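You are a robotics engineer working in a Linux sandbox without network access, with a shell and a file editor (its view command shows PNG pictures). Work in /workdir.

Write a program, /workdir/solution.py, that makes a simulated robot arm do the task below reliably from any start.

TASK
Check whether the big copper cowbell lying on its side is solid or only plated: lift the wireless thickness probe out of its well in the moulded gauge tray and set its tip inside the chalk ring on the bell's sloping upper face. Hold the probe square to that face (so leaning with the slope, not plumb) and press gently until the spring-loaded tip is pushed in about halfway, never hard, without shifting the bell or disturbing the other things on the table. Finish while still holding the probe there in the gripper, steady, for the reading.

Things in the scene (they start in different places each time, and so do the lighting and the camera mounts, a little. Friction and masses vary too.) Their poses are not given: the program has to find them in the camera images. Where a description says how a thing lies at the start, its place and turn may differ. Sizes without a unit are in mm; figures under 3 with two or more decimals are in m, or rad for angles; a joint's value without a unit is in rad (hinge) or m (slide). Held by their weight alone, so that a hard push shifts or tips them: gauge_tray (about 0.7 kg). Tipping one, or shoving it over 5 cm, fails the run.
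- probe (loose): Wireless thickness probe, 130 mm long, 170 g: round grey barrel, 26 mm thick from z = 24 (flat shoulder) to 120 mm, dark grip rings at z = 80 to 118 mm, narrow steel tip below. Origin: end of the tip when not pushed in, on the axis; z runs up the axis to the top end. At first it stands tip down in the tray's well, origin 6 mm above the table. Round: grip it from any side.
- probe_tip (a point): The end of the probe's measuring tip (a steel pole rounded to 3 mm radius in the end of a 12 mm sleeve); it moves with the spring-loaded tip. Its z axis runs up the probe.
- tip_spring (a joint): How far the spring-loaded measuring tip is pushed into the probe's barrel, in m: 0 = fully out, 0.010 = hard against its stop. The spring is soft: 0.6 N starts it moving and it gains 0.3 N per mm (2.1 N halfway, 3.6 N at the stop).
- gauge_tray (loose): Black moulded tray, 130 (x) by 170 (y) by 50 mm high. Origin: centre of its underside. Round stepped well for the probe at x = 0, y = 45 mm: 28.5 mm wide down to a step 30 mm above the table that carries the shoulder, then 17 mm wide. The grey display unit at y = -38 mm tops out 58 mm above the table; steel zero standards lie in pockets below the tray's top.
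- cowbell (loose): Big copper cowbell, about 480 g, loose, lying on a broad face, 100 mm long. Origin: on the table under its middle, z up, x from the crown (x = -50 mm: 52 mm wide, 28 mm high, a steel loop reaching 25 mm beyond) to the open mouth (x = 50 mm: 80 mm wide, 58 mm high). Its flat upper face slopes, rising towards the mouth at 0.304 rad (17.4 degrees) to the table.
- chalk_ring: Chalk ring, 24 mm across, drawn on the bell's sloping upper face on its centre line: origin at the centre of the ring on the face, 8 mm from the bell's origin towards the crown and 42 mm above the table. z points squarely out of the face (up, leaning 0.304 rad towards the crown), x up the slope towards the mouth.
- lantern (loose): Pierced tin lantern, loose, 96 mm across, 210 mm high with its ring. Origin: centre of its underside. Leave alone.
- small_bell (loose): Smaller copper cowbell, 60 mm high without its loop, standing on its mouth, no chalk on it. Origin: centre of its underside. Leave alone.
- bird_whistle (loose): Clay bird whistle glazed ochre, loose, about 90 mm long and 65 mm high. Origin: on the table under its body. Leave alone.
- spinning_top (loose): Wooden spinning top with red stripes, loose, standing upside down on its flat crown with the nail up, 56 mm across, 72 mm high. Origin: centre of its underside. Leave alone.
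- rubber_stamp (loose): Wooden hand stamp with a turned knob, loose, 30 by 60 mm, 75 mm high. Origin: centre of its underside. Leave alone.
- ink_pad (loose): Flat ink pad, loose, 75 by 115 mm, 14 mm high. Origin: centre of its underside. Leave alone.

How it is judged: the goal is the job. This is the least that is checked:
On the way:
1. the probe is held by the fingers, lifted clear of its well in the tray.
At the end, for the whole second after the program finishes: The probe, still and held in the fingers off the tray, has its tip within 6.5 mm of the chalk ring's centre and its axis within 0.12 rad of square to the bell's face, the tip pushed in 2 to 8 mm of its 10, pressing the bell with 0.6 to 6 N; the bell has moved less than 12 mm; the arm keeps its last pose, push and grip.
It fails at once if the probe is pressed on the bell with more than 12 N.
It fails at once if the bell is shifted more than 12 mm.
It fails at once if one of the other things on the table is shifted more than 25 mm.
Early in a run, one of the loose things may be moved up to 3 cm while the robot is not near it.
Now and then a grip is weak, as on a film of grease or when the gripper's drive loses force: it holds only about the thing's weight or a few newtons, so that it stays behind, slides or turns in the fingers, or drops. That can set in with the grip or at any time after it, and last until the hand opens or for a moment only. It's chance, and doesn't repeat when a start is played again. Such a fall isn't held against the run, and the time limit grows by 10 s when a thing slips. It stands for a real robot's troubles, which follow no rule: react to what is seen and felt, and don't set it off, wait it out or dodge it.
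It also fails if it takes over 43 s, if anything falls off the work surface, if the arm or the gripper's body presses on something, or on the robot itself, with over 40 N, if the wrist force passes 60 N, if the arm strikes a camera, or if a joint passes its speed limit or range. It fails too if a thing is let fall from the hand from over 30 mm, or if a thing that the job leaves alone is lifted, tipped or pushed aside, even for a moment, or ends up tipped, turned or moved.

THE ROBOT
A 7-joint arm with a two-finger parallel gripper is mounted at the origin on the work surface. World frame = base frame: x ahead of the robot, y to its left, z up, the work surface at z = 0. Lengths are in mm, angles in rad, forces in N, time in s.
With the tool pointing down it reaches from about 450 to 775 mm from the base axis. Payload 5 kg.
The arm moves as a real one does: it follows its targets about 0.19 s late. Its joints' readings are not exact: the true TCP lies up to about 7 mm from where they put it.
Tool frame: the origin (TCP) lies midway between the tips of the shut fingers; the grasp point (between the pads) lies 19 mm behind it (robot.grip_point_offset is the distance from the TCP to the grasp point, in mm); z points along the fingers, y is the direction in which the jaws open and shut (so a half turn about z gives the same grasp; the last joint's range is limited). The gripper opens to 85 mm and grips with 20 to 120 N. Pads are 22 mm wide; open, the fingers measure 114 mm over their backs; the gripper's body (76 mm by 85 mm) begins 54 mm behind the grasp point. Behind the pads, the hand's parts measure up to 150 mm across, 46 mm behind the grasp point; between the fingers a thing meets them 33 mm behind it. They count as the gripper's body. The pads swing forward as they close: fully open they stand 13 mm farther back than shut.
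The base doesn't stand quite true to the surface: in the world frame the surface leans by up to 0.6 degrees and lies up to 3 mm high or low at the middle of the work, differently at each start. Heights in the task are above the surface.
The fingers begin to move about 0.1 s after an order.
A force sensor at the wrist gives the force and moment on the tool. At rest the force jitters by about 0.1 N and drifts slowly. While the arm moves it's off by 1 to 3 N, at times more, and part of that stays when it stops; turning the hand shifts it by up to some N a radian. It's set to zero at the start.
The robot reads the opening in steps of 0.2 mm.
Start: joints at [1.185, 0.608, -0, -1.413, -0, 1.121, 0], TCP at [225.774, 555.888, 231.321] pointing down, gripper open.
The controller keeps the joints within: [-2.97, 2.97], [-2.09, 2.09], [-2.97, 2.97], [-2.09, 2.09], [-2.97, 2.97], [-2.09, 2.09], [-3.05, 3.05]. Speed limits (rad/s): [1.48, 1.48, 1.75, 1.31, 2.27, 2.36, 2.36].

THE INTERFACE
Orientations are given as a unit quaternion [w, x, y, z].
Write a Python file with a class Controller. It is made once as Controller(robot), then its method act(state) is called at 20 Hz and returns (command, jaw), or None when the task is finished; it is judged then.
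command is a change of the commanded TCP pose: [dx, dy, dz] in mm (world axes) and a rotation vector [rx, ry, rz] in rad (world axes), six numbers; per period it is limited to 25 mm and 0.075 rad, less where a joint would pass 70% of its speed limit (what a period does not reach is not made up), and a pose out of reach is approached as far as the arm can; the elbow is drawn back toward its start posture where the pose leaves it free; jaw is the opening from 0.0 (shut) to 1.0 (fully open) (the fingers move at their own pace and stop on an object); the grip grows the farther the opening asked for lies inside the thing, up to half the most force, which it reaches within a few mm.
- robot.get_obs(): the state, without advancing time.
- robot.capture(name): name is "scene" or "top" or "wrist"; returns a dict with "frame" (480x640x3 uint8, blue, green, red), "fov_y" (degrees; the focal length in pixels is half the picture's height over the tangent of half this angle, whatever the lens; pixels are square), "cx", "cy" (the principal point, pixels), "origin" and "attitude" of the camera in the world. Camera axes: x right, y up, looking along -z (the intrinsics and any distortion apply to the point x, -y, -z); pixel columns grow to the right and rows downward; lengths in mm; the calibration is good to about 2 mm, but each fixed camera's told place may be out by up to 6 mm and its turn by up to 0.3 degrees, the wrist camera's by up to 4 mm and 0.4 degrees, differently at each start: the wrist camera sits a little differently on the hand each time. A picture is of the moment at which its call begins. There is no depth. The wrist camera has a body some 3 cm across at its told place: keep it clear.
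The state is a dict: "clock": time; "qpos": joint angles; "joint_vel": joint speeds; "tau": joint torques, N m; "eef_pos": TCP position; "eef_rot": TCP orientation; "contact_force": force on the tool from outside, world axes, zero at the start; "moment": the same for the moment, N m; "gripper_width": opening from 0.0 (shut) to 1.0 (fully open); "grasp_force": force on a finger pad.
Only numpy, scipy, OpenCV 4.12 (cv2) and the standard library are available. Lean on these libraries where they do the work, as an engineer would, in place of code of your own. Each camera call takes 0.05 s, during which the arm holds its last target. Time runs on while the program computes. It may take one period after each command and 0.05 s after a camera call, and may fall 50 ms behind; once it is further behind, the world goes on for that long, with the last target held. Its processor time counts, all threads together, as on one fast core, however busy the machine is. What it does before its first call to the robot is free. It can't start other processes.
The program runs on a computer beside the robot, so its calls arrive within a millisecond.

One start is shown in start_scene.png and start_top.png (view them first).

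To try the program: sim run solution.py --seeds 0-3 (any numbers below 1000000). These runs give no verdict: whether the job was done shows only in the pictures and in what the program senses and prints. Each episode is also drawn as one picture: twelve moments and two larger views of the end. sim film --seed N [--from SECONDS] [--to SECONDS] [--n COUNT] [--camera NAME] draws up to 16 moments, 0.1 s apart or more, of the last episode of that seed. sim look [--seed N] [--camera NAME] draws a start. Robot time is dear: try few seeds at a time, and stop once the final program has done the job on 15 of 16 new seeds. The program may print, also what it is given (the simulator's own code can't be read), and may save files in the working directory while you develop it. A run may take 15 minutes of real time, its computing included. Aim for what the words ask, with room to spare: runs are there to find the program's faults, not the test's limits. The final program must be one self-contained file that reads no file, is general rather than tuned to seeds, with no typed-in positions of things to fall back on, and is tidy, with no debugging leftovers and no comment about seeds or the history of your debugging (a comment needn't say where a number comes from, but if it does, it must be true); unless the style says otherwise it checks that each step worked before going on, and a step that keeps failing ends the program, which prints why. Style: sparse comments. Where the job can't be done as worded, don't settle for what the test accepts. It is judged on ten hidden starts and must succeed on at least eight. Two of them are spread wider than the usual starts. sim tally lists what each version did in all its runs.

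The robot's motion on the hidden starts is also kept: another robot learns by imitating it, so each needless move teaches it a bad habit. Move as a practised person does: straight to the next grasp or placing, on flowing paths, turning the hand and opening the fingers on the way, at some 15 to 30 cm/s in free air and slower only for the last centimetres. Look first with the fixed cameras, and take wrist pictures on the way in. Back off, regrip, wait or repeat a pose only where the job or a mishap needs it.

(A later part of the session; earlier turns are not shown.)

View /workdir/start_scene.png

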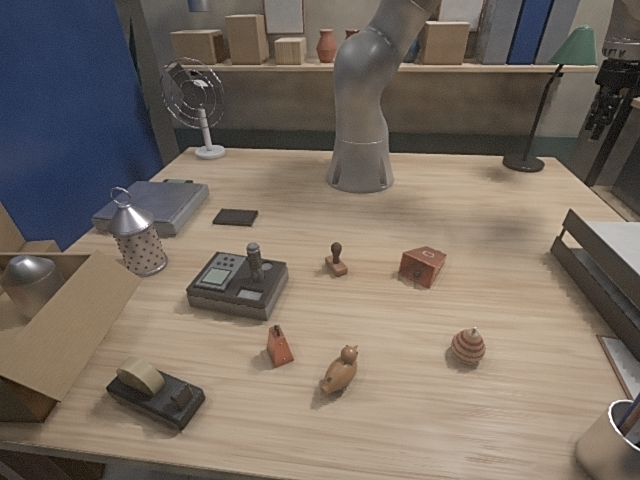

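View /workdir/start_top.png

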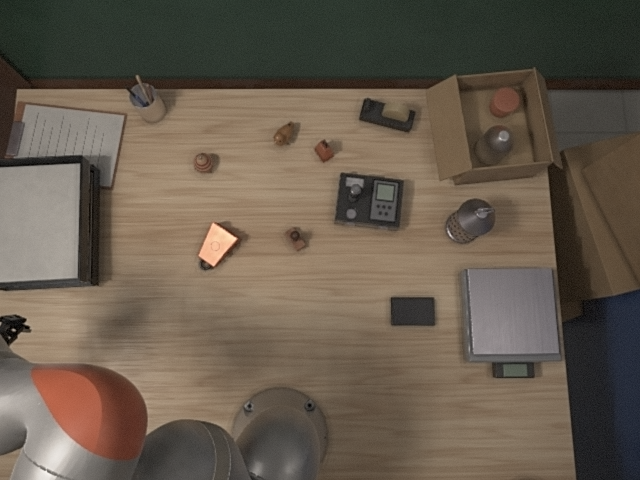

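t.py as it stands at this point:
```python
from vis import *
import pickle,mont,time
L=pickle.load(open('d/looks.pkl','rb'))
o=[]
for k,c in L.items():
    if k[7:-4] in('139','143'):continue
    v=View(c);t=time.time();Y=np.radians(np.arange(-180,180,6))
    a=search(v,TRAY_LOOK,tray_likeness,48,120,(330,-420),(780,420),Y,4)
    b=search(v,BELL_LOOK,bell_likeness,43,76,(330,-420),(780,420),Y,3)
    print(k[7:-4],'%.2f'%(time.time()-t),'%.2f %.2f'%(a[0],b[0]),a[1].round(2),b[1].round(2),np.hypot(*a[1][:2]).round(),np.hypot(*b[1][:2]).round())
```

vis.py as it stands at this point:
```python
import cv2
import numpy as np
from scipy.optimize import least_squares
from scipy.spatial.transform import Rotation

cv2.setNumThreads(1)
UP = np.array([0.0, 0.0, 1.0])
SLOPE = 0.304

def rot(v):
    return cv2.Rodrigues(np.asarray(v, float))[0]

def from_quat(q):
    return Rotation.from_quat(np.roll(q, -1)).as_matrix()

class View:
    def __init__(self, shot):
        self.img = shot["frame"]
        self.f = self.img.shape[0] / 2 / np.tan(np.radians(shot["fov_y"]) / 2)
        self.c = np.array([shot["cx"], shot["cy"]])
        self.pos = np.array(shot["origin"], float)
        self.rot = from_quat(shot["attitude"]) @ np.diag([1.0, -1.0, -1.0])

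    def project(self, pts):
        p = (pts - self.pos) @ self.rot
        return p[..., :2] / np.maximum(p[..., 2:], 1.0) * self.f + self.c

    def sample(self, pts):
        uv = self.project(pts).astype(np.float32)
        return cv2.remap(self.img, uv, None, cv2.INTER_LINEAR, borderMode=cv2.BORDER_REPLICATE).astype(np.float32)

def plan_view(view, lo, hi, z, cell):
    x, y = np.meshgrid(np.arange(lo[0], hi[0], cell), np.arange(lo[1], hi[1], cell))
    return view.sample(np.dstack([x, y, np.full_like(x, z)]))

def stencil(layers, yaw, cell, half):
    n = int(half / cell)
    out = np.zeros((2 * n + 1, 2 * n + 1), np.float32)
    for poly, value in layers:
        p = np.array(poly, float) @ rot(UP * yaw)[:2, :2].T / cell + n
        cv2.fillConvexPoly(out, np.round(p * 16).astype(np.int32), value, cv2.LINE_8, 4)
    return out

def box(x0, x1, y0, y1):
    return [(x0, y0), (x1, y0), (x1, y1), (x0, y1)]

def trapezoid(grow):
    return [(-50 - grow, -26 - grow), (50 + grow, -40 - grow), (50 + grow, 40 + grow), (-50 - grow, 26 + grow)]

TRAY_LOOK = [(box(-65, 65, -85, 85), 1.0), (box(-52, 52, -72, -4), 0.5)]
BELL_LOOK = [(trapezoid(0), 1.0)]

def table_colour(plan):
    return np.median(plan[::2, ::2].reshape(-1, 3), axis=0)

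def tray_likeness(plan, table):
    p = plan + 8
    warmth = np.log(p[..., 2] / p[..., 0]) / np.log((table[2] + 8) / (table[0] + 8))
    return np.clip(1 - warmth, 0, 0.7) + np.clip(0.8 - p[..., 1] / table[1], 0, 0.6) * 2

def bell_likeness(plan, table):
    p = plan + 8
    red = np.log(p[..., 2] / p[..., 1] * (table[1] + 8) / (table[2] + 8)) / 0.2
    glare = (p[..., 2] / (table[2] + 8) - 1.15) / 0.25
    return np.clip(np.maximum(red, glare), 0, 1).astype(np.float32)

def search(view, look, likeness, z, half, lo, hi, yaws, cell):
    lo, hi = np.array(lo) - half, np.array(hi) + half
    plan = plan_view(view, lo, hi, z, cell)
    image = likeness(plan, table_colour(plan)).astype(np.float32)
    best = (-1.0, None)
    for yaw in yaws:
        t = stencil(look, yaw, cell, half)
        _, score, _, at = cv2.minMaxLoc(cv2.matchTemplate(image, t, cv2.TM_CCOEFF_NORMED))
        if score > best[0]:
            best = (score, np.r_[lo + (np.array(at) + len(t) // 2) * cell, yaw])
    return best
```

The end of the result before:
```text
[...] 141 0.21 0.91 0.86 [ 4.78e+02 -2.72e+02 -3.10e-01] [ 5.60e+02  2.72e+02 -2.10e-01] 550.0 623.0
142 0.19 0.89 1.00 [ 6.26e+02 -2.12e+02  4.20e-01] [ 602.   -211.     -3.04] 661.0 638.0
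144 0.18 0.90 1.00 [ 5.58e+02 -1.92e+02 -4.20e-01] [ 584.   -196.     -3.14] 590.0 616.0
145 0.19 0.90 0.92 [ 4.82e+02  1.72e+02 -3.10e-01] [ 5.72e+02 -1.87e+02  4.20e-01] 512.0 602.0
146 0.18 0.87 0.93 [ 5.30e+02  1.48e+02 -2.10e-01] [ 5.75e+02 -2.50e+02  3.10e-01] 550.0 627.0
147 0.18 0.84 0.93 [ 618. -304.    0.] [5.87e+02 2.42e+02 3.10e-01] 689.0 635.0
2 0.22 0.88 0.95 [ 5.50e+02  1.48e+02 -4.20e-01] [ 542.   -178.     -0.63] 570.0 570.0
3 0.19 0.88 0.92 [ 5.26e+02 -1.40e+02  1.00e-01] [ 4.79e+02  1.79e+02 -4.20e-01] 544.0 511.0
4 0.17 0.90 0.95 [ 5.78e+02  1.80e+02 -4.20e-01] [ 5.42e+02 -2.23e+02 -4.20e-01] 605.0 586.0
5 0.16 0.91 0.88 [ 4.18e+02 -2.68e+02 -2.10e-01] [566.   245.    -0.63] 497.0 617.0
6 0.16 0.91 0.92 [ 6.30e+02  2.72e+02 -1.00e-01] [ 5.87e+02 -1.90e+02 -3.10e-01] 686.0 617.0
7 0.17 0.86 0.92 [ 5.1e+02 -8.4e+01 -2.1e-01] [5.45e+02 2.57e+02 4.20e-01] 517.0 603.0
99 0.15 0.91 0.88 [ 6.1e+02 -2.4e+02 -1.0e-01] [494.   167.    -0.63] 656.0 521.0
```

```bash
cd /workdir; python3 - <<'E'
s=open('vis.py').read()
s=s[:s.index('    best = (-1.0')]+'''    size = 2 * int(half / cell) + 1
    inner = (slice(size // 2, -(size // 2)),) * 2
    spread = cv2.blur(image**2, (size, size)) - cv2.blur(image, (size, size)) ** 2
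    spread = np.sqrt(spread[inner] + 0.005) * size**2
    best = (-1.0, None)
    for yaw in yaws:
        t = stencil(look, yaw, cell, half)
        _, score, _, at = cv2.minMaxLoc(cv2.matchTemplate(image, (t - t.mean()) / t.std(), cv2.TM_CCORR) / spread)
        if score > best[0]:
            best = (score, np.r_[lo + (np.array(at) + size // 2) * cell, yaw])
    return best
'''
open('vis.py','w').write(s)
E
cp vis.py ex.py; cat >> ex.py <<'E'
import pickle,glob
def hand(yaw,pitch):
    return rot(UP*yaw)@rot([0,pitch,0])@np.diag([1.,-1,-1])
class Controller:
    def __init__(s,r):
        s.r=r;s.g=s.run();s.log=[];s.shots=[];s.jaw=1.
    def act(s,st):
        s.st=st;s.log.append(st)
        return next(s.g,None)
    def snap(s,n='wrist',tag=''):
        st=s.r.get_obs();c=s.r.capture(n);s.shots.append((tag,n,st,c));return View(c)
    def go(s,p,R,T,tag='',every=0):
        p0,R0=s.p.copy(),s.R.copy();w=Rotation.from_matrix(R@R0.T).as_rotvec();n=int(T*20)
        for i in range(1,n+1):
            if every and i%every==0:s.snap(tag=tag)
            u=i/n;u=u*u*(3-2*u);q=p0+(p-p0)*u;Q=rot(w*u)@R0
            c=np.r_[q-s.p,Rotation.from_matrix(Q@s.R.T).as_rotvec()];s.p,s.R=q,Q
            yield c,s.jaw
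    def run(s):
        s.p=s.st['eef_pos'].copy();s.R=from_quat(s.st['eef_rot'])
        v=s.snap('top');s.snap('scene');s.snap();Y=np.radians(np.arange(-90,90,4))
        a=search(v,TRAY_LOOK,tray_likeness,48,120,(330,-420),(780,420),Y,4)[1]
        b=search(v,BELL_LOOK,bell_likeness,43,76,(330,-420),(780,420),Y,3)[1]
        print(a,b)
        pr=np.r_[a[:2],0]+rot(UP*a[2])@[0,45,112];R=hand(np.arctan2(pr[1],pr[0]),.304)
        tcp=pr+R[:,2]*18.7
        yield from s.go(tcp+UP*110,R,2.2,'in',8)
        s.jaw=.75
        yield from s.go(tcp+UP*50,R,.6,'in',6)
        yield from s.go(s.p,R,.5);s.snap(tag='hover')
        yield from s.go(tcp,R,.7)
        yield from s.go(s.p,R,.4);s.snap(tag='at');s.snap('scene','at')
        s.jaw=0.1
        yield from s.go(s.p,R,1.);s.snap(tag='shut')
        yield from s.go(tcp+UP*100,R,1.,'lift',10)
        R=hand(b[2],0);B=rot(UP*b[2])@rot([0,-SLOPE,0]);ring=np.r_[b[:2],0]+rot(UP*b[2])@[-8,0,42]
        tcp=ring+B[:,2]*106+R[:,2]*18.7
        yield from s.go(tcp+B[:,2]*65,R,1.8,'carry',9)
        yield from s.go(tcp+B[:,2]*18,R,.6,'near',6)
        yield from s.go(s.p,R,.6);s.snap(tag='near');s.snap('scene','near');s.snap('top','near')
        for i in range(80):
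            if i==0:f0=s.st['contact_force']
            if (s.st['contact_force']-f0)@B[:,2]>2.0:break
            s.p=s.p-B[:,2]*.4
            yield np.r_[-B[:,2]*.4,0,0,0],s.jaw
        yield from s.go(s.p,R,.8);s.snap(tag='end');s.snap('scene','end')
        pickle.dump(dict(log=s.log,shots=s.shots,a=a,b=b),open('/workdir/d/e%d_%d.pkl'%(a[0],b[0]),'wb'))
E
sim run ex.py --seeds 0-1; ls d
```

```text
seed 0: ran (16.3 s)
  peaks (forces smoothed over 0.04 s; joint_speed as a share of its limit): {'wrist_N': 3.32, 'joint_speed': 0.48}
  printed:
    [ 5.74000000e+02  1.44000000e+02 -4.53785606e-01] [ 5.66000000e+02 -1.60000000e+02  3.14159265e-01]
seed 1: ran (16.85 s)
  peaks (forces smoothed over 0.04 s; joint_speed as a share of its limit): {'wrist_N': 3.48, 'joint_speed': 0.61}
  printed:
    [ 5.22000000e+02 -2.64000000e+02  4.53785606e-01] [ 5.1800000e+02  2.7200000e+02 -3.4906585e-02]
seed 0 drawn, picture: /workdir/pics/film_5_0.png
seed 1 drawn, picture: /workdir/pics/film_5_1.png
2 run
e522_518.pkl
e574_566.pkl
looks.pkl
s0.pkl
s1.pkl
s2.pkl
```

```bash
cd /workdir; cat > show.py <<'E'
import pickle,sys,cv2,mont
d=pickle.load(open(sys.argv[1],'rb'));o=[]
for tag,n,st,c in d['shots']:
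    if n=='wrist' and tag:
        im=c['frame'].copy();cv2.putText(im,'%s %.2f'%(tag,st['clock']),(0,25),0,.8,(255,255,255),2);o.append(im)
cv2.imwrite(sys.argv[2],mont.mont(o,4))
E
python3 show.py d/e574_566.pkl a.png;python3 show.py d/e522_518.pkl b.png
```

View /workdir/a.png

View /workdir/pics/film_5_1.png

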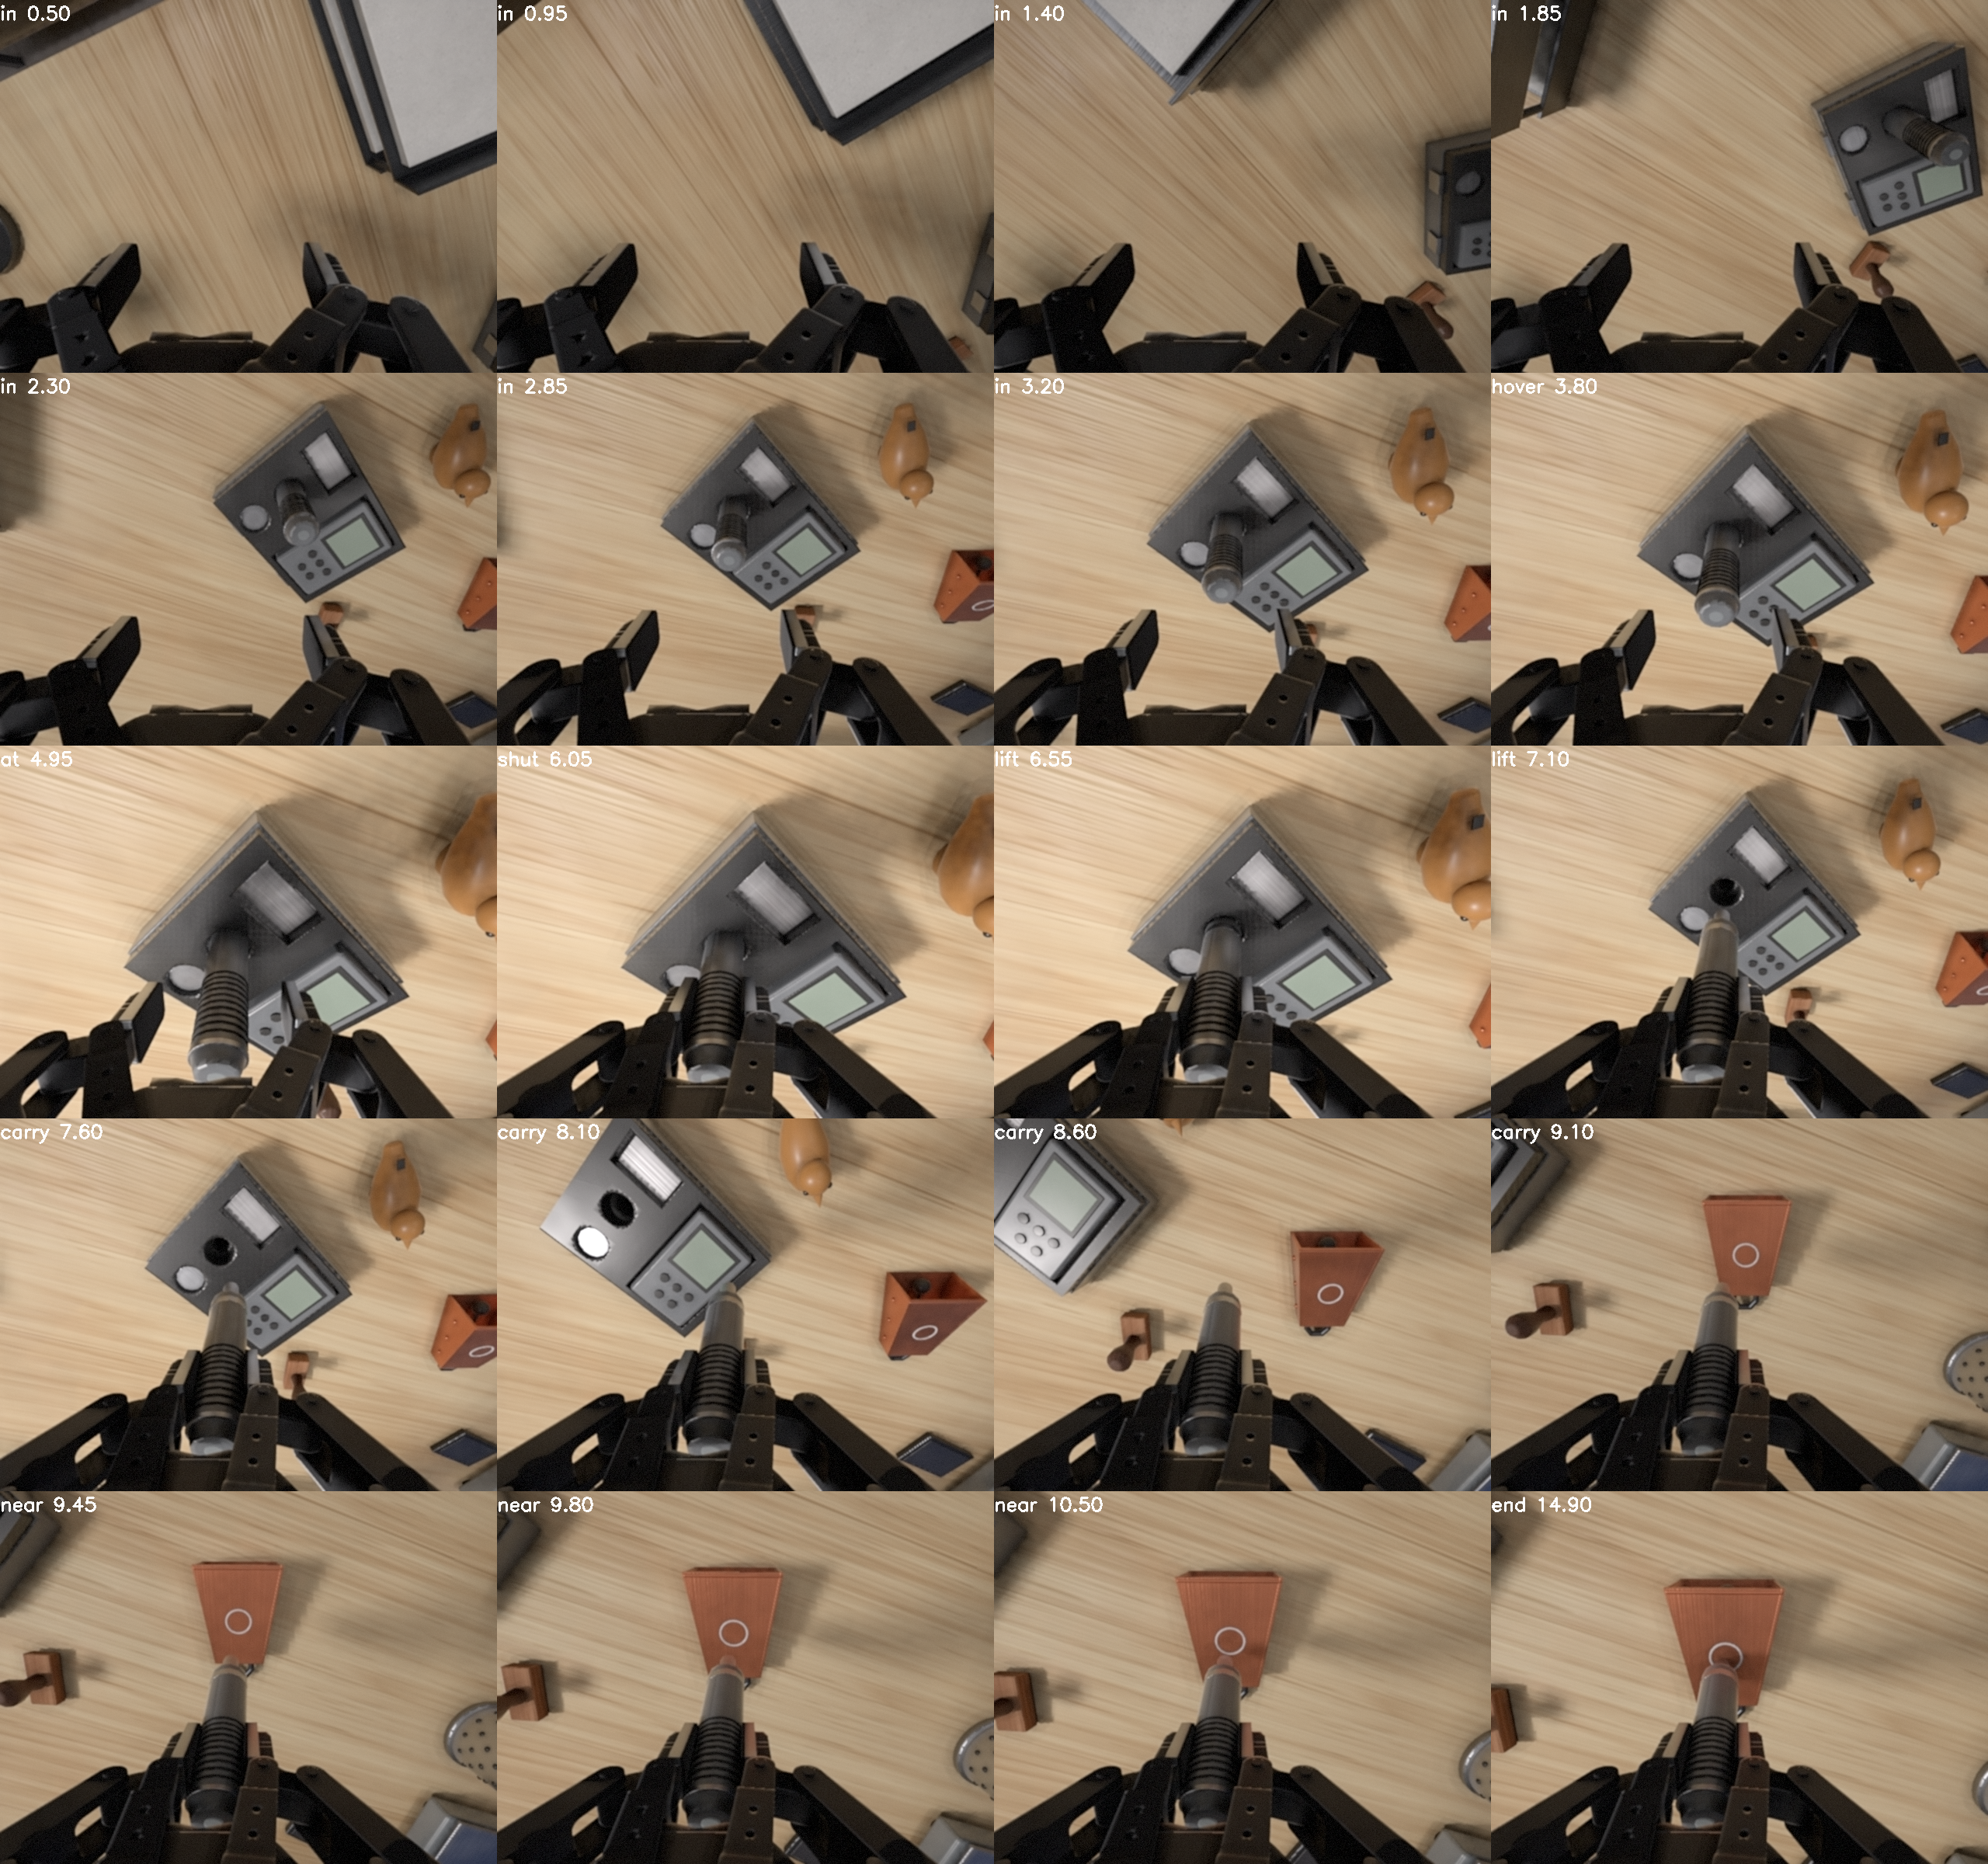

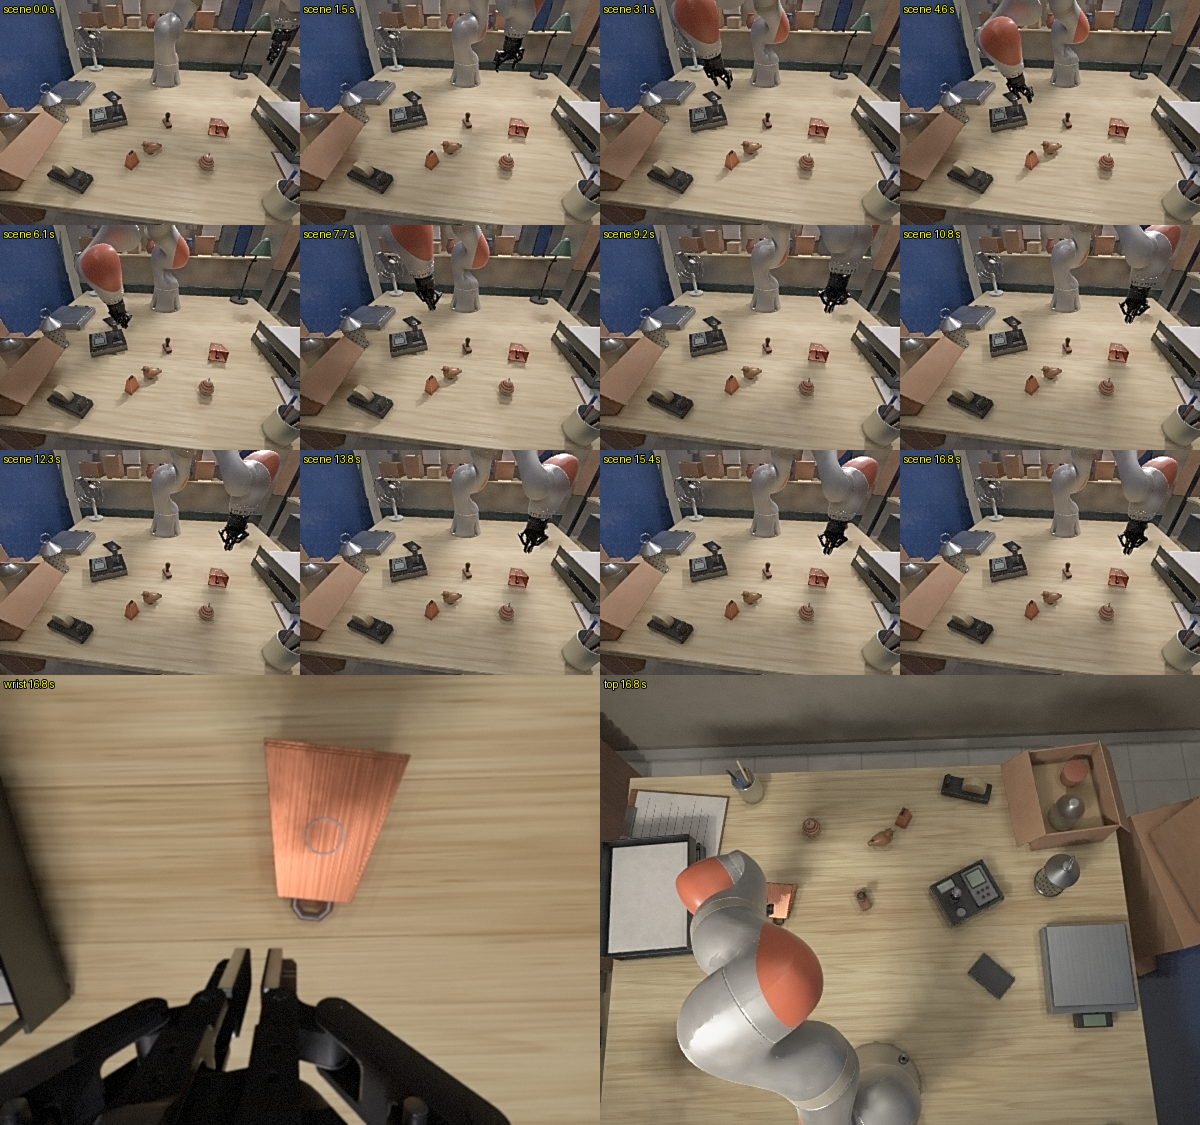

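```bash
cd /workdir; cat > t.py <<'E'
from vis import *
import pickle,mont
np.set_printoptions(precision=2,suppress=True,linewidth=160)
d=pickle.load(open('d/e574_566.pkl','rb'))
for s in d['log'][::2]: print('%.2f'%s['clock'],s['eef_pos'],s['contact_force'],s['moment'],'%.1f %.1f'%(s['gripper_width']*85,s['grasp_force']))
S=[s for s in d['shots'] if s[1]=='wrist']
o=[cv2.resize(S[i][3]['frame'][150:460,200:380],None,fx=3,fy=3,interpolation=cv2.INTER_CUBIC) for i in (9,15,19,20)]
o=[(255*(a/255.)**.7).astype('u1') for a in o]
cv2.imwrite('a.png',mont.mont(o,4))
o=[]
for i in (6,8):
    v=View(S[i][3]);a=d['a'];x,y=np.meshgrid(np.arange(-100,100,.25),np.arange(100,-100,-.25))
    o.append(v.sample(np.dstack([x,y,x*0+50])@rot(UP*a[2]).T+[a[0],a[1],0]).astype('u1'))
cv2.imwrite('b.png',mont.mont(o,2))
d=pickle.load(open('d/e522_518.pkl','rb'))
for s in d['log'][:80:4]: print('%.2f'%s['clock'],s['eef_pos'],s['qpos'],s['contact_force'])
E
python3 t.py
```

View /workdir/a.png

View /workdir/b.png

```text
0.00 [225.77 555.9  231.33] [0. 0. 0.] [-0.   -0.   -0.01] 85.1 0.0
0.25 [225.85 555.81 231.32] [-0.19  0.04  0.03] [-0.    0.    0.01] 85.1 0.0
0.35 [226.84 554.76 231.24] [-0.6   1.06  0.27] [ 0.02  0.04 -0.02] 85.1 0.0
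0.45 [230.5  550.99 230.95] [-0.59  0.73  0.41] [ 0.04  0.05 -0.01] 85.1 0.0
0.60 [241.75 539.59 230.11] [ 0.47 -0.64 -0.14] [-0.02 -0.06  0.  ] 85.1 0.0
0.70 [250.09 531.04 229.49] [-1.57  0.83  0.05] [ 0.07  0.04 -0.  ] 85.1 0.0
0.80 [262.37 518.6  228.57] [-1.12  0.89 -0.35] [ 0.07  0.01 -0.01] 85.1 0.0
0.90 [278.29 502.52 227.38] [-0.84  0.03 -0.23] [ 0.05 -0.03  0.  ] 85.1 0.0
1.05 [306.04 474.42 225.34] [ 2.51 -1.54 -0.05] [-0.05 -0.2  -0.01] 85.1 0.0
1.15 [321.79 457.99 224.12] [-0.21  0.82 -0.17] [ 0.11 -0.03 -0.  ] 85.1 0.0
1.25 [341.34 438.12 222.66] [-0.35  0.49 -0.22] [ 0.07 -0.08  0.01] 85.1 0.0
1.35 [363.78 415.38 220.99] [ 0.02  0.8  -1.41] [ 0.08 -0.12 -0.  ] 85.1 0.0
1.50 [398.61 379.74 218.4 ] [ 3.74 -1.89 -0.71] [-0.06 -0.32  0.03] 85.1 0.0
1.60 [416.94 360.55 217.02] [ 0.11  1.01 -0.13] [ 0.12 -0.16 -0.01] 85.1 0.0
1.70 [438.03 339.03 215.5 ] [ 0.78 -0.13 -0.52] [ 0.07 -0.2  -0.01] 85.1 0.0
1.80 [460.72 315.89 213.83] [ 0.66 -0.12 -0.78] [ 0.07 -0.24 -0.  ] 85.1 0.0
1.95 [493.32 282.22 211.39] [ 4.69 -3.09 -1.21] [-0.04 -0.39  0.03] 85.1 0.0
2.05 [509.4  265.3  210.17] [ 1.85 -0.44 -0.51] [ 0.07 -0.28  0.  ] 85.1 0.0
2.15 [526.41 247.8  208.94] [ 1.08 -0.48 -1.04] [ 0.06 -0.31  0.01] 85.1 0.0
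2.25 [543.17 230.5  207.7 ] [ 2.25 -1.41 -0.2 ] [ 0.04 -0.36  0.  ] 85.1 0.0
2.40 [564.18 208.46 206.02] [ 3.11 -2.77 -1.37] [-0.03 -0.43  0.03] 85.1 0.0
2.50 [573.05 199.04 205.36] [ 1.59 -1.55 -0.94] [ 0.03 -0.39  0.01] 85.1 0.0
2.60 [580.31 191.38 204.75] [ 2.05 -2.21 -0.87] [ 0.02 -0.4   0.02] 85.1 0.0
2.70 [585.02 186.35 204.25] [ 2.24 -1.63 -0.9 ] [ 0.02 -0.42  0.01] 85.1 0.0
2.80 [587.21 184.1  202.  ] [ 2.26 -1.65 -0.19] [ 0.04 -0.38  0.01] 72.8 0.0
2.95 [588.2  183.04 190.95] [ 1.91 -1.37 -1.27] [ 0.05 -0.4   0.  ] 63.8 0.0
3.05 [588.42 182.88 182.12] [ 1.73 -1.8   0.37] [ 0.04 -0.38  0.  ] 63.8 0.0
3.15 [588.48 182.84 170.43] [ 1.91 -1.35 -1.  ] [ 0.05 -0.39 -0.01] 63.8 0.0
3.30 [588.39 182.76 154.  ] [ 1.69 -1.59 -2.17] [ 0.05 -0.38  0.01] 63.8 0.0
3.40 [588.32 182.75 148.21] [ 1.47 -1.55 -1.3 ] [ 0.04 -0.37 -0.  ] 63.8 0.0
3.50 [588.34 182.76 145.65] [ 1.73 -1.16 -1.2 ] [ 0.05 -0.38 -0.  ] 63.8 0.0
3.60 [588.36 182.76 144.69] [ 1.42 -1.24 -1.05] [ 0.04 -0.37  0.01] 63.8 0.0
3.70 [588.37 182.76 144.34] [ 1.57 -1.33 -0.87] [ 0.06 -0.39  0.01] 63.8 0.0
3.80 [588.38 182.78 144.21] [ 1.62 -1.35 -0.92] [ 0.04 -0.39  0.  ] 63.8 0.0
3.95 [588.37 182.77 144.08] [ 1.61 -1.3  -0.7 ] [ 0.03 -0.37 -0.01] 63.8 0.0
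4.05 [588.44 182.78 142.79] [ 1.67 -1.39 -0.22] [ 0.03 -0.38  0.01] 63.8 0.0
4.15 [588.48 182.79 138.55] [ 1.65 -1.52 -0.21] [ 0.05 -0.37  0.01] 63.8 0.0
4.25 [588.5  182.78 131.31] [ 1.77 -1.72 -0.04] [ 0.04 -0.38 -0.01] 63.8 0.0
4.35 [588.5  182.8  122.11] [ 1.71 -1.77 -1.02] [ 0.01 -0.38  0.01] 63.8 0.0
4.45 [588.45 182.79 112.42] [ 1.94 -1.07 -1.32] [ 0.05 -0.4  -0.  ] 63.8 0.0
4.55 [588.4  182.75 103.93] [ 2.06 -0.92 -1.58] [ 0.06 -0.39 -0.03] 63.8 0.0
4.65 [588.33 182.76  98.26] [ 1.85 -1.31 -1.63] [ 0.05 -0.4   0.01] 63.8 0.0
4.75 [588.32 182.75  95.67] [ 1.61 -1.67 -0.84] [ 0.05 -0.39 -0.  ] 63.8 0.0
4.85 [588.36 182.76  94.71] [ 1.72 -1.61 -1.04] [ 0.04 -0.39  0.01] 63.8 0.0
4.95 [588.36 182.77  94.34] [ 1.74 -1.27 -0.89] [ 0.04 -0.38  0.  ] 63.8 0.0
5.15 [588.37 182.76  94.18] [ 1.5  -1.38 -0.91] [ 0.05 -0.38  0.  ] 63.8 0.0
5.25 [588.38 182.8   94.15] [ 1.48 -1.63 -0.9 ] [ 0.05 -0.39 -0.01] 50.6 0.0
5.35 [588.38 182.76  94.15] [ 1.71 -1.21 -0.63] [ 0.04 -0.4   0.  ] 35.6 0.0
5.45 [588.39 182.83  94.25] [ 0.94 -0.35  2.32] [ 0.26 -0.1  -0.06] 24.6 58.5
5.55 [588.39 182.83  94.27] [ 1.38 -0.99  2.19] [ 0.17 -0.12 -0.04] 24.6 58.6
5.65 [588.37 182.84  94.25] [ 1.26 -0.82  2.11] [ 0.15 -0.13 -0.02] 24.6 58.6
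5.75 [588.39 182.85  94.27] [ 1.38 -0.97  1.87] [ 0.15 -0.12 -0.03] 24.6 58.6
5.85 [588.38 182.83  94.26] [ 1.37 -1.    2.02] [ 0.14 -0.14 -0.03] 24.6 58.6
5.95 [588.4  182.84  94.27] [ 1.43 -1.01  1.98] [ 0.14 -0.14 -0.02] 24.6 58.6
6.05 [588.38 182.81  94.25] [ 1.33 -1.13  2.08] [ 0.13 -0.14 -0.03] 24.6 58.6
6.20 [588.38 182.82  94.31] [ 1.47 -0.89 -0.47] [ 0.16 -0.32 -0.04] 24.6 58.7
6.30 [588.31 182.76  95.48] [ 1.37 -1.64 -3.22] [ 0.09 -0.5  -0.01] 24.6 58.8
6.40 [588.28 182.75  99.95] [ 1.52 -1.46 -3.6 ] [ 0.08 -0.52  0.  ] 24.6 58.8
6.50 [588.31 182.75 108.01] [ 1.11 -1.45 -3.41] [ 0.07 -0.49  0.01] 24.6 58.8
6.65 [588.48 182.82 124.9 ] [ 2.2  -1.51 -1.52] [ 0.07 -0.49  0.01] 24.6 58.8
6.75 [588.43 182.81 135.23] [ 1.7  -1.53 -2.97] [ 0.07 -0.5   0.01] 24.6 58.8
6.85 [588.45 182.8  147.66] [ 2.31 -1.53 -2.14] [ 0.08 -0.5   0.01] 24.6 58.8
6.95 [588.52 182.82 160.97] [ 1.47 -1.35 -1.92] [ 0.06 -0.49  0.  ] 24.6 58.8
7.05 [588.53 182.82 173.32] [ 1.73 -1.76 -1.62] [ 0.07 -0.47 -0.02] 24.6 58.8
7.20 [588.53 182.81 186.87] [ 1.57 -1.25 -1.45] [ 0.08 -0.45  0.02] 24.6 58.8
7.30 [588.45 182.74 191.15] [ 1.83 -1.15 -2.02] [ 0.08 -0.48 -0.02] 24.6 58.8
7.40 [588.02 181.2  192.9 ] [ 1.88 -0.42 -2.05] [ 0.13 -0.49 -0.02] 24.6 58.9
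7.50 [586.89 175.82 193.46] [ 1.99 -0.12 -2.2 ] [ 0.14 -0.49 -0.01] 24.6 59.0
7.60 [584.79 165.71 193.5 ] [ 2.02 -0.08 -2.74] [ 0.14 -0.51 -0.02] 24.6 59.0
7.75 [580.56 145.4  193.3 ] [ 1.48 -0.22 -2.16] [ 0.13 -0.47 -0.02] 24.6 58.9
7.85 [577.19 129.52 192.93] [ 2.49  0.13 -2.15] [ 0.14 -0.47 -0.03] 24.6 58.9
7.95 [572.82 108.2  192.5 ] [ 1.75 -0.15 -1.94] [ 0.12 -0.43 -0.02] 24.6 58.9
8.05 [567.63  83.19 192.01] [ 1.68 -0.26 -2.94] [ 0.08 -0.39 -0.  ] 24.6 58.9
8.20 [558.95  42.63 191.23] [ 0.49 -4.   -1.84] [-0.18 -0.27  0.02] 24.6 58.9
8.30 [553.93  20.61 190.73] [ 2.6  -0.37 -2.11] [ 0.09 -0.3  -0.02] 24.6 58.9
8.40 [548.39  -5.05 190.12] [ 2.01 -1.14 -1.25] [ 0.05 -0.29 -0.01] 24.6 58.9
8.50 [542.38 -33.06 189.51] [ 1.81 -1.11 -1.97] [ 0.01 -0.24 -0.02] 24.6 58.9
8.60 [536.25 -61.1  188.89] [ 2.02 -2.09 -2.32] [-0.02 -0.19 -0.01] 24.6 58.9
8.75 [528.15 -96.69 188.16] [ 2.43 -1.15 -1.58] [-0.04 -0.15 -0.02] 24.6 58.9
8.85 [ 523.81 -115.89  187.7 ] [ 1.23 -0.87 -2.5 ] [-0.02 -0.14  0.  ] 24.6 58.9
8.95 [ 519.57 -135.11  187.29] [ 0.56 -2.31 -2.12] [-0.07 -0.1  -0.01] 24.6 58.9
9.05 [ 515.73 -152.09  186.94] [ 1.02 -2.72 -1.49] [-0.1  -0.07 -0.03] 24.6 58.9
9.20 [ 511.73 -169.5   186.59] [ 1.48 -3.03 -1.96] [-0.14 -0.04 -0.01] 24.6 58.9
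9.30 [ 510.51 -174.76  186.38] [ 1.51 -2.13 -1.56] [-0.09 -0.05 -0.03] 24.6 58.9
9.40 [ 510.52 -176.86  184.77] [ 1.35 -1.72 -0.73] [-0.07 -0.06 -0.01] 24.6 58.9
9.55 [ 512.74 -177.08  176.57] [ 1.97 -1.23 -2.35] [-0.06 -0.06 -0.  ] 24.6 58.9
9.65 [ 514.7  -176.59  169.94] [ 2.06 -1.85 -0.85] [-0.05 -0.05 -0.02] 24.6 58.9
9.75 [ 517.28 -175.85  161.2 ] [ 1.75 -1.64 -1.56] [-0.07 -0.07 -0.01] 24.6 58.9
9.90 [ 520.84 -174.65  148.97] [ 1.66 -0.9  -2.75] [-0.05 -0.06 -0.01] 24.6 58.9
10.00 [ 522.06 -174.22  144.6 ] [ 1.99 -1.07 -2.37] [-0.05 -0.08 -0.01] 24.6 58.9
10.10 [ 522.65 -174.05  142.69] [ 1.99 -1.22 -1.81] [-0.05 -0.06 -0.01] 24.6 58.9
10.20 [ 522.89 -173.99  141.96] [ 1.87 -1.23 -1.71] [-0.06 -0.05 -0.02] 24.6 58.9
10.30 [ 522.99 -173.94  141.7 ] [ 1.91 -1.39 -1.53] [-0.09 -0.06 -0.02] 24.6 58.9
10.40 [ 523.02 -173.95  141.6 ] [ 1.84 -1.23 -1.64] [-0.05 -0.05 -0.04] 24.6 58.9
10.50 [ 523.03 -173.95  141.57] [ 1.93 -1.17 -1.46] [-0.06 -0.06 -0.03] 24.6 58.9
10.75 [ 523.06 -173.93  141.52] [ 1.64 -1.21 -1.42] [-0.06 -0.07 -0.03] 24.6 58.9
10.85 [ 523.17 -173.89  141.18] [ 1.77 -1.31 -1.65] [-0.04 -0.06 -0.02] 24.6 58.9
10.95 [ 523.35 -173.84  140.59] [ 1.94 -1.29 -1.63] [-0.03 -0.06 -0.01] 24.6 58.9
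11.05 [ 523.55 -173.79  139.88] [ 2.04 -1.21 -1.65] [-0.05 -0.07 -0.01] 24.6 58.9
11.15 [ 523.75 -173.71  139.13] [ 1.71 -1.25 -1.84] [-0.06 -0.07 -0.02] 24.6 58.9
11.25 [ 523.99 -173.63  138.38] [ 1.8  -1.31 -1.67] [-0.05 -0.05 -0.02] 24.6 58.9
11.35 [ 524.22 -173.56  137.62] [ 1.65 -1.31 -1.68] [-0.06 -0.04 -0.01] 24.6 58.9
11.45 [ 524.45 -173.47  136.86] [ 1.67 -1.29 -1.8 ] [-0.05 -0.06 -0.02] 24.6 58.9
11.55 [ 524.66 -173.4   136.08] [ 1.93 -1.12 -1.63] [-0.06 -0.07 -0.01] 24.6 58.9
11.65 [ 524.89 -173.34  135.34] [ 1.86 -1.13 -1.44] [-0.05 -0.06 -0.01] 24.6 58.9
11.75 [ 525.12 -173.25  134.56] [ 1.96 -1.56 -1.56] [-0.05 -0.06 -0.02] 24.6 58.9
11.85 [ 525.35 -173.19  133.81] [ 1.75 -1.41 -1.49] [-0.05 -0.07 -0.03] 24.6 58.9
11.95 [ 525.57 -173.12  133.04] [ 2.17 -1.38 -1.85] [-0.06 -0.06 -0.02] 24.6 58.9
12.05 [ 525.81 -173.03  132.28] [ 1.76 -1.25 -1.83] [-0.06 -0.06 -0.03] 24.6 58.9
12.15 [ 526.03 -172.97  131.51] [ 2.05 -1.31 -1.65] [-0.06 -0.05 -0.03] 24.6 58.9
12.25 [ 526.27 -172.89  130.75] [ 1.94 -1.06 -1.64] [-0.05 -0.06 -0.02] 24.6 58.9
12.35 [ 526.48 -172.81  129.98] [ 1.96 -1.15 -1.68] [-0.05 -0.06 -0.02] 24.6 58.9
12.45 [ 526.72 -172.75  129.23] [ 1.61 -1.27 -1.49] [-0.05 -0.07 -0.03] 24.6 58.9
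12.55 [ 526.95 -172.67  128.47] [ 1.88 -1.16 -1.46] [-0.04 -0.07 -0.  ] 24.6 58.9
12.65 [ 527.19 -172.59  127.72] [ 1.95 -1.18 -1.47] [-0.05 -0.06 -0.02] 24.6 58.9
12.75 [ 527.4  -172.51  126.93] [ 1.63 -1.33 -1.41] [-0.05 -0.06  0.01] 24.6 58.9
12.85 [ 527.63 -172.42  126.16] [ 1.76 -1.24 -1.58] [-0.06 -0.07 -0.02] 24.6 58.9
12.95 [ 527.86 -172.37  125.42] [ 1.76 -1.38 -1.57] [-0.04 -0.07 -0.01] 24.6 58.9
13.05 [ 528.09 -172.31  124.65] [ 1.9  -1.4  -1.51] [-0.06 -0.07 -0.01] 24.6 58.9
13.15 [ 528.3  -172.23  123.88] [ 2.08 -1.39 -1.56] [-0.06 -0.07 -0.01] 24.6 58.9
13.25 [ 528.54 -172.15  123.13] [ 1.86 -1.3  -1.55] [-0.06 -0.05 -0.01] 24.6 58.9
13.35 [ 528.76 -172.08  122.35] [ 1.89 -1.35 -1.51] [-0.05 -0.05 -0.  ] 24.6 58.9
13.45 [ 528.99 -172.01  121.59] [ 1.6  -1.08 -1.39] [-0.06 -0.06 -0.01] 24.6 58.9
13.55 [ 529.21 -171.95  120.84] [ 1.45 -1.18 -0.72] [-0.07  0.   -0.02] 24.6 58.9
13.65 [ 529.44 -171.87  120.08] [ 1.4  -1.26 -0.64] [-0.07 -0.   -0.02] 24.6 58.9
13.75 [ 529.68 -171.8   119.33] [ 1.32 -1.32 -0.27] [-0.05  0.02 -0.02] 24.6 58.9
13.85 [ 529.91 -171.73  118.58] [ 1.36 -1.3  -0.06] [-0.06  0.01 -0.01] 24.6 59.0
13.95 [ 530.14 -171.65  117.82] [ 1.   -1.24  0.27] [-0.05  0.03 -0.02] 24.6 59.0
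14.05 [ 530.37 -171.58  117.05] [ 1.06 -1.13  0.34] [-0.05  0.04 -0.02] 24.6 59.0
14.15 [ 530.6  -171.51  116.31] [ 1.12 -1.01  0.63] [-0.05  0.07 -0.  ] 24.6 59.0
14.25 [ 530.78 -171.44  115.7 ] [ 1.18 -1.37  0.78] [-0.04  0.06 -0.02] 24.6 59.0
14.35 [ 530.85 -171.41  115.44] [ 1.16 -1.42  0.94] [-0.06  0.06 -0.02] 24.6 59.0
14.45 [ 530.89 -171.41  115.34] [ 1.04 -1.44  0.85] [-0.08  0.09 -0.01] 24.6 59.1
14.55 [ 530.9  -171.42  115.3 ] [ 1.05 -1.35  0.94] [-0.07  0.05 -0.01] 24.6 59.1
14.65 [ 530.91 -171.41  115.29] [ 1.1  -1.41  0.8 ] [-0.07  0.09 -0.01] 24.6 59.1
14.75 [ 530.89 -171.41  115.28] [ 1.04 -1.46  0.85] [-0.05  0.08 -0.  ] 24.6 59.1
14.85 [ 530.9  -171.42  115.29] [ 1.13 -1.54  0.9 ] [-0.05  0.07 -0.03] 24.6 59.1
0.00 [225.77 555.88 231.31] [ 1.19  0.61  0.   -1.41  0.    1.12 -0.  ] [0. 0. 0.]
0.35 [226.53 553.47 231.17] [ 1.18  0.6  -0.   -1.42  0.    1.12  0.  ] [-0.61  1.34  0.35]
0.60 [238.02 521.91 230.16] [ 1.15  0.56 -0.02 -1.5   0.02  1.1   0.01] [ 0.82 -0.84  0.06]
0.80 [253.9  478.   228.68] [ 1.1   0.5  -0.04 -1.59  0.05  1.07  0.02] [-1.09  1.06  0.18]
1.05 [287.94 385.4  225.55] [ 0.97  0.41 -0.09 -1.75  0.09  1.04  0.  ] [ 0.79 -3.82  0.84]
1.25 [313.94 311.4  222.83] [ 0.86  0.35 -0.15 -1.85  0.13  1.04 -0.03] [-1.03  0.79  0.22]
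1.50 [353.5  199.94 218.76] [ 0.68  0.33 -0.25 -1.91  0.16  1.06 -0.09] [ 0.88 -4.51 -0.41]
1.70 [379.59 123.91 216.06] [ 0.54  0.35 -0.33 -1.9   0.19  1.1  -0.13] [-2.55  0.1  -0.35]
1.95 [418.86  12.97 212.37] [ 0.32  0.44 -0.41 -1.81  0.22  1.17 -0.19] [ 1.15 -3.57 -0.66]
2.15 [442.78 -58.03 210.13] [ 0.18  0.52 -0.44 -1.7   0.24  1.24 -0.21] [-1.49  1.28 -0.18]
2.40 [ 470.34 -139.69  207.31] [ 0.01  0.64 -0.45 -1.53  0.26  1.32 -0.19] [-0.89 -3.5   0.95]
2.60 [ 481.7  -175.28  205.88] [-0.07  0.69 -0.44 -1.45  0.26  1.37 -0.17] [-1.91 -0.57  0.38]
2.80 [ 486.5  -190.43  202.99] [-0.12  0.72 -0.41 -1.41  0.25  1.38 -0.15] [-2.05 -0.35  1.59]
3.05 [ 487.37 -193.    183.08] [-0.14  0.74 -0.37 -1.42  0.24  1.34 -0.14] [-2.16 -0.3   0.6 ]
3.30 [ 487.35 -193.16  155.01] [-0.17  0.77 -0.34 -1.43  0.23  1.29 -0.13] [-2.38  0.31 -1.07]
3.50 [ 487.27 -193.13  146.65] [-0.18  0.78 -0.31 -1.43  0.22  1.27 -0.12] [-2.15  0.47 -0.21]
3.70 [ 487.32 -193.14  145.34] [-0.2   0.78 -0.29 -1.44  0.2   1.27 -0.11] [-2.04  0.27  0.09]
3.95 [ 487.34 -193.12  145.09] [-0.22  0.77 -0.26 -1.44  0.19  1.26 -0.1 ] [-2.11  0.29  0.24]
4.15 [ 487.42 -193.19  139.51] [-0.23  0.78 -0.24 -1.44  0.18  1.25 -0.09] [-1.94  0.14  1.02]
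4.35 [ 487.42 -193.2   123.07] [-0.24  0.8  -0.22 -1.44  0.17  1.22 -0.08] [-1.96  0.21  0.77]
```

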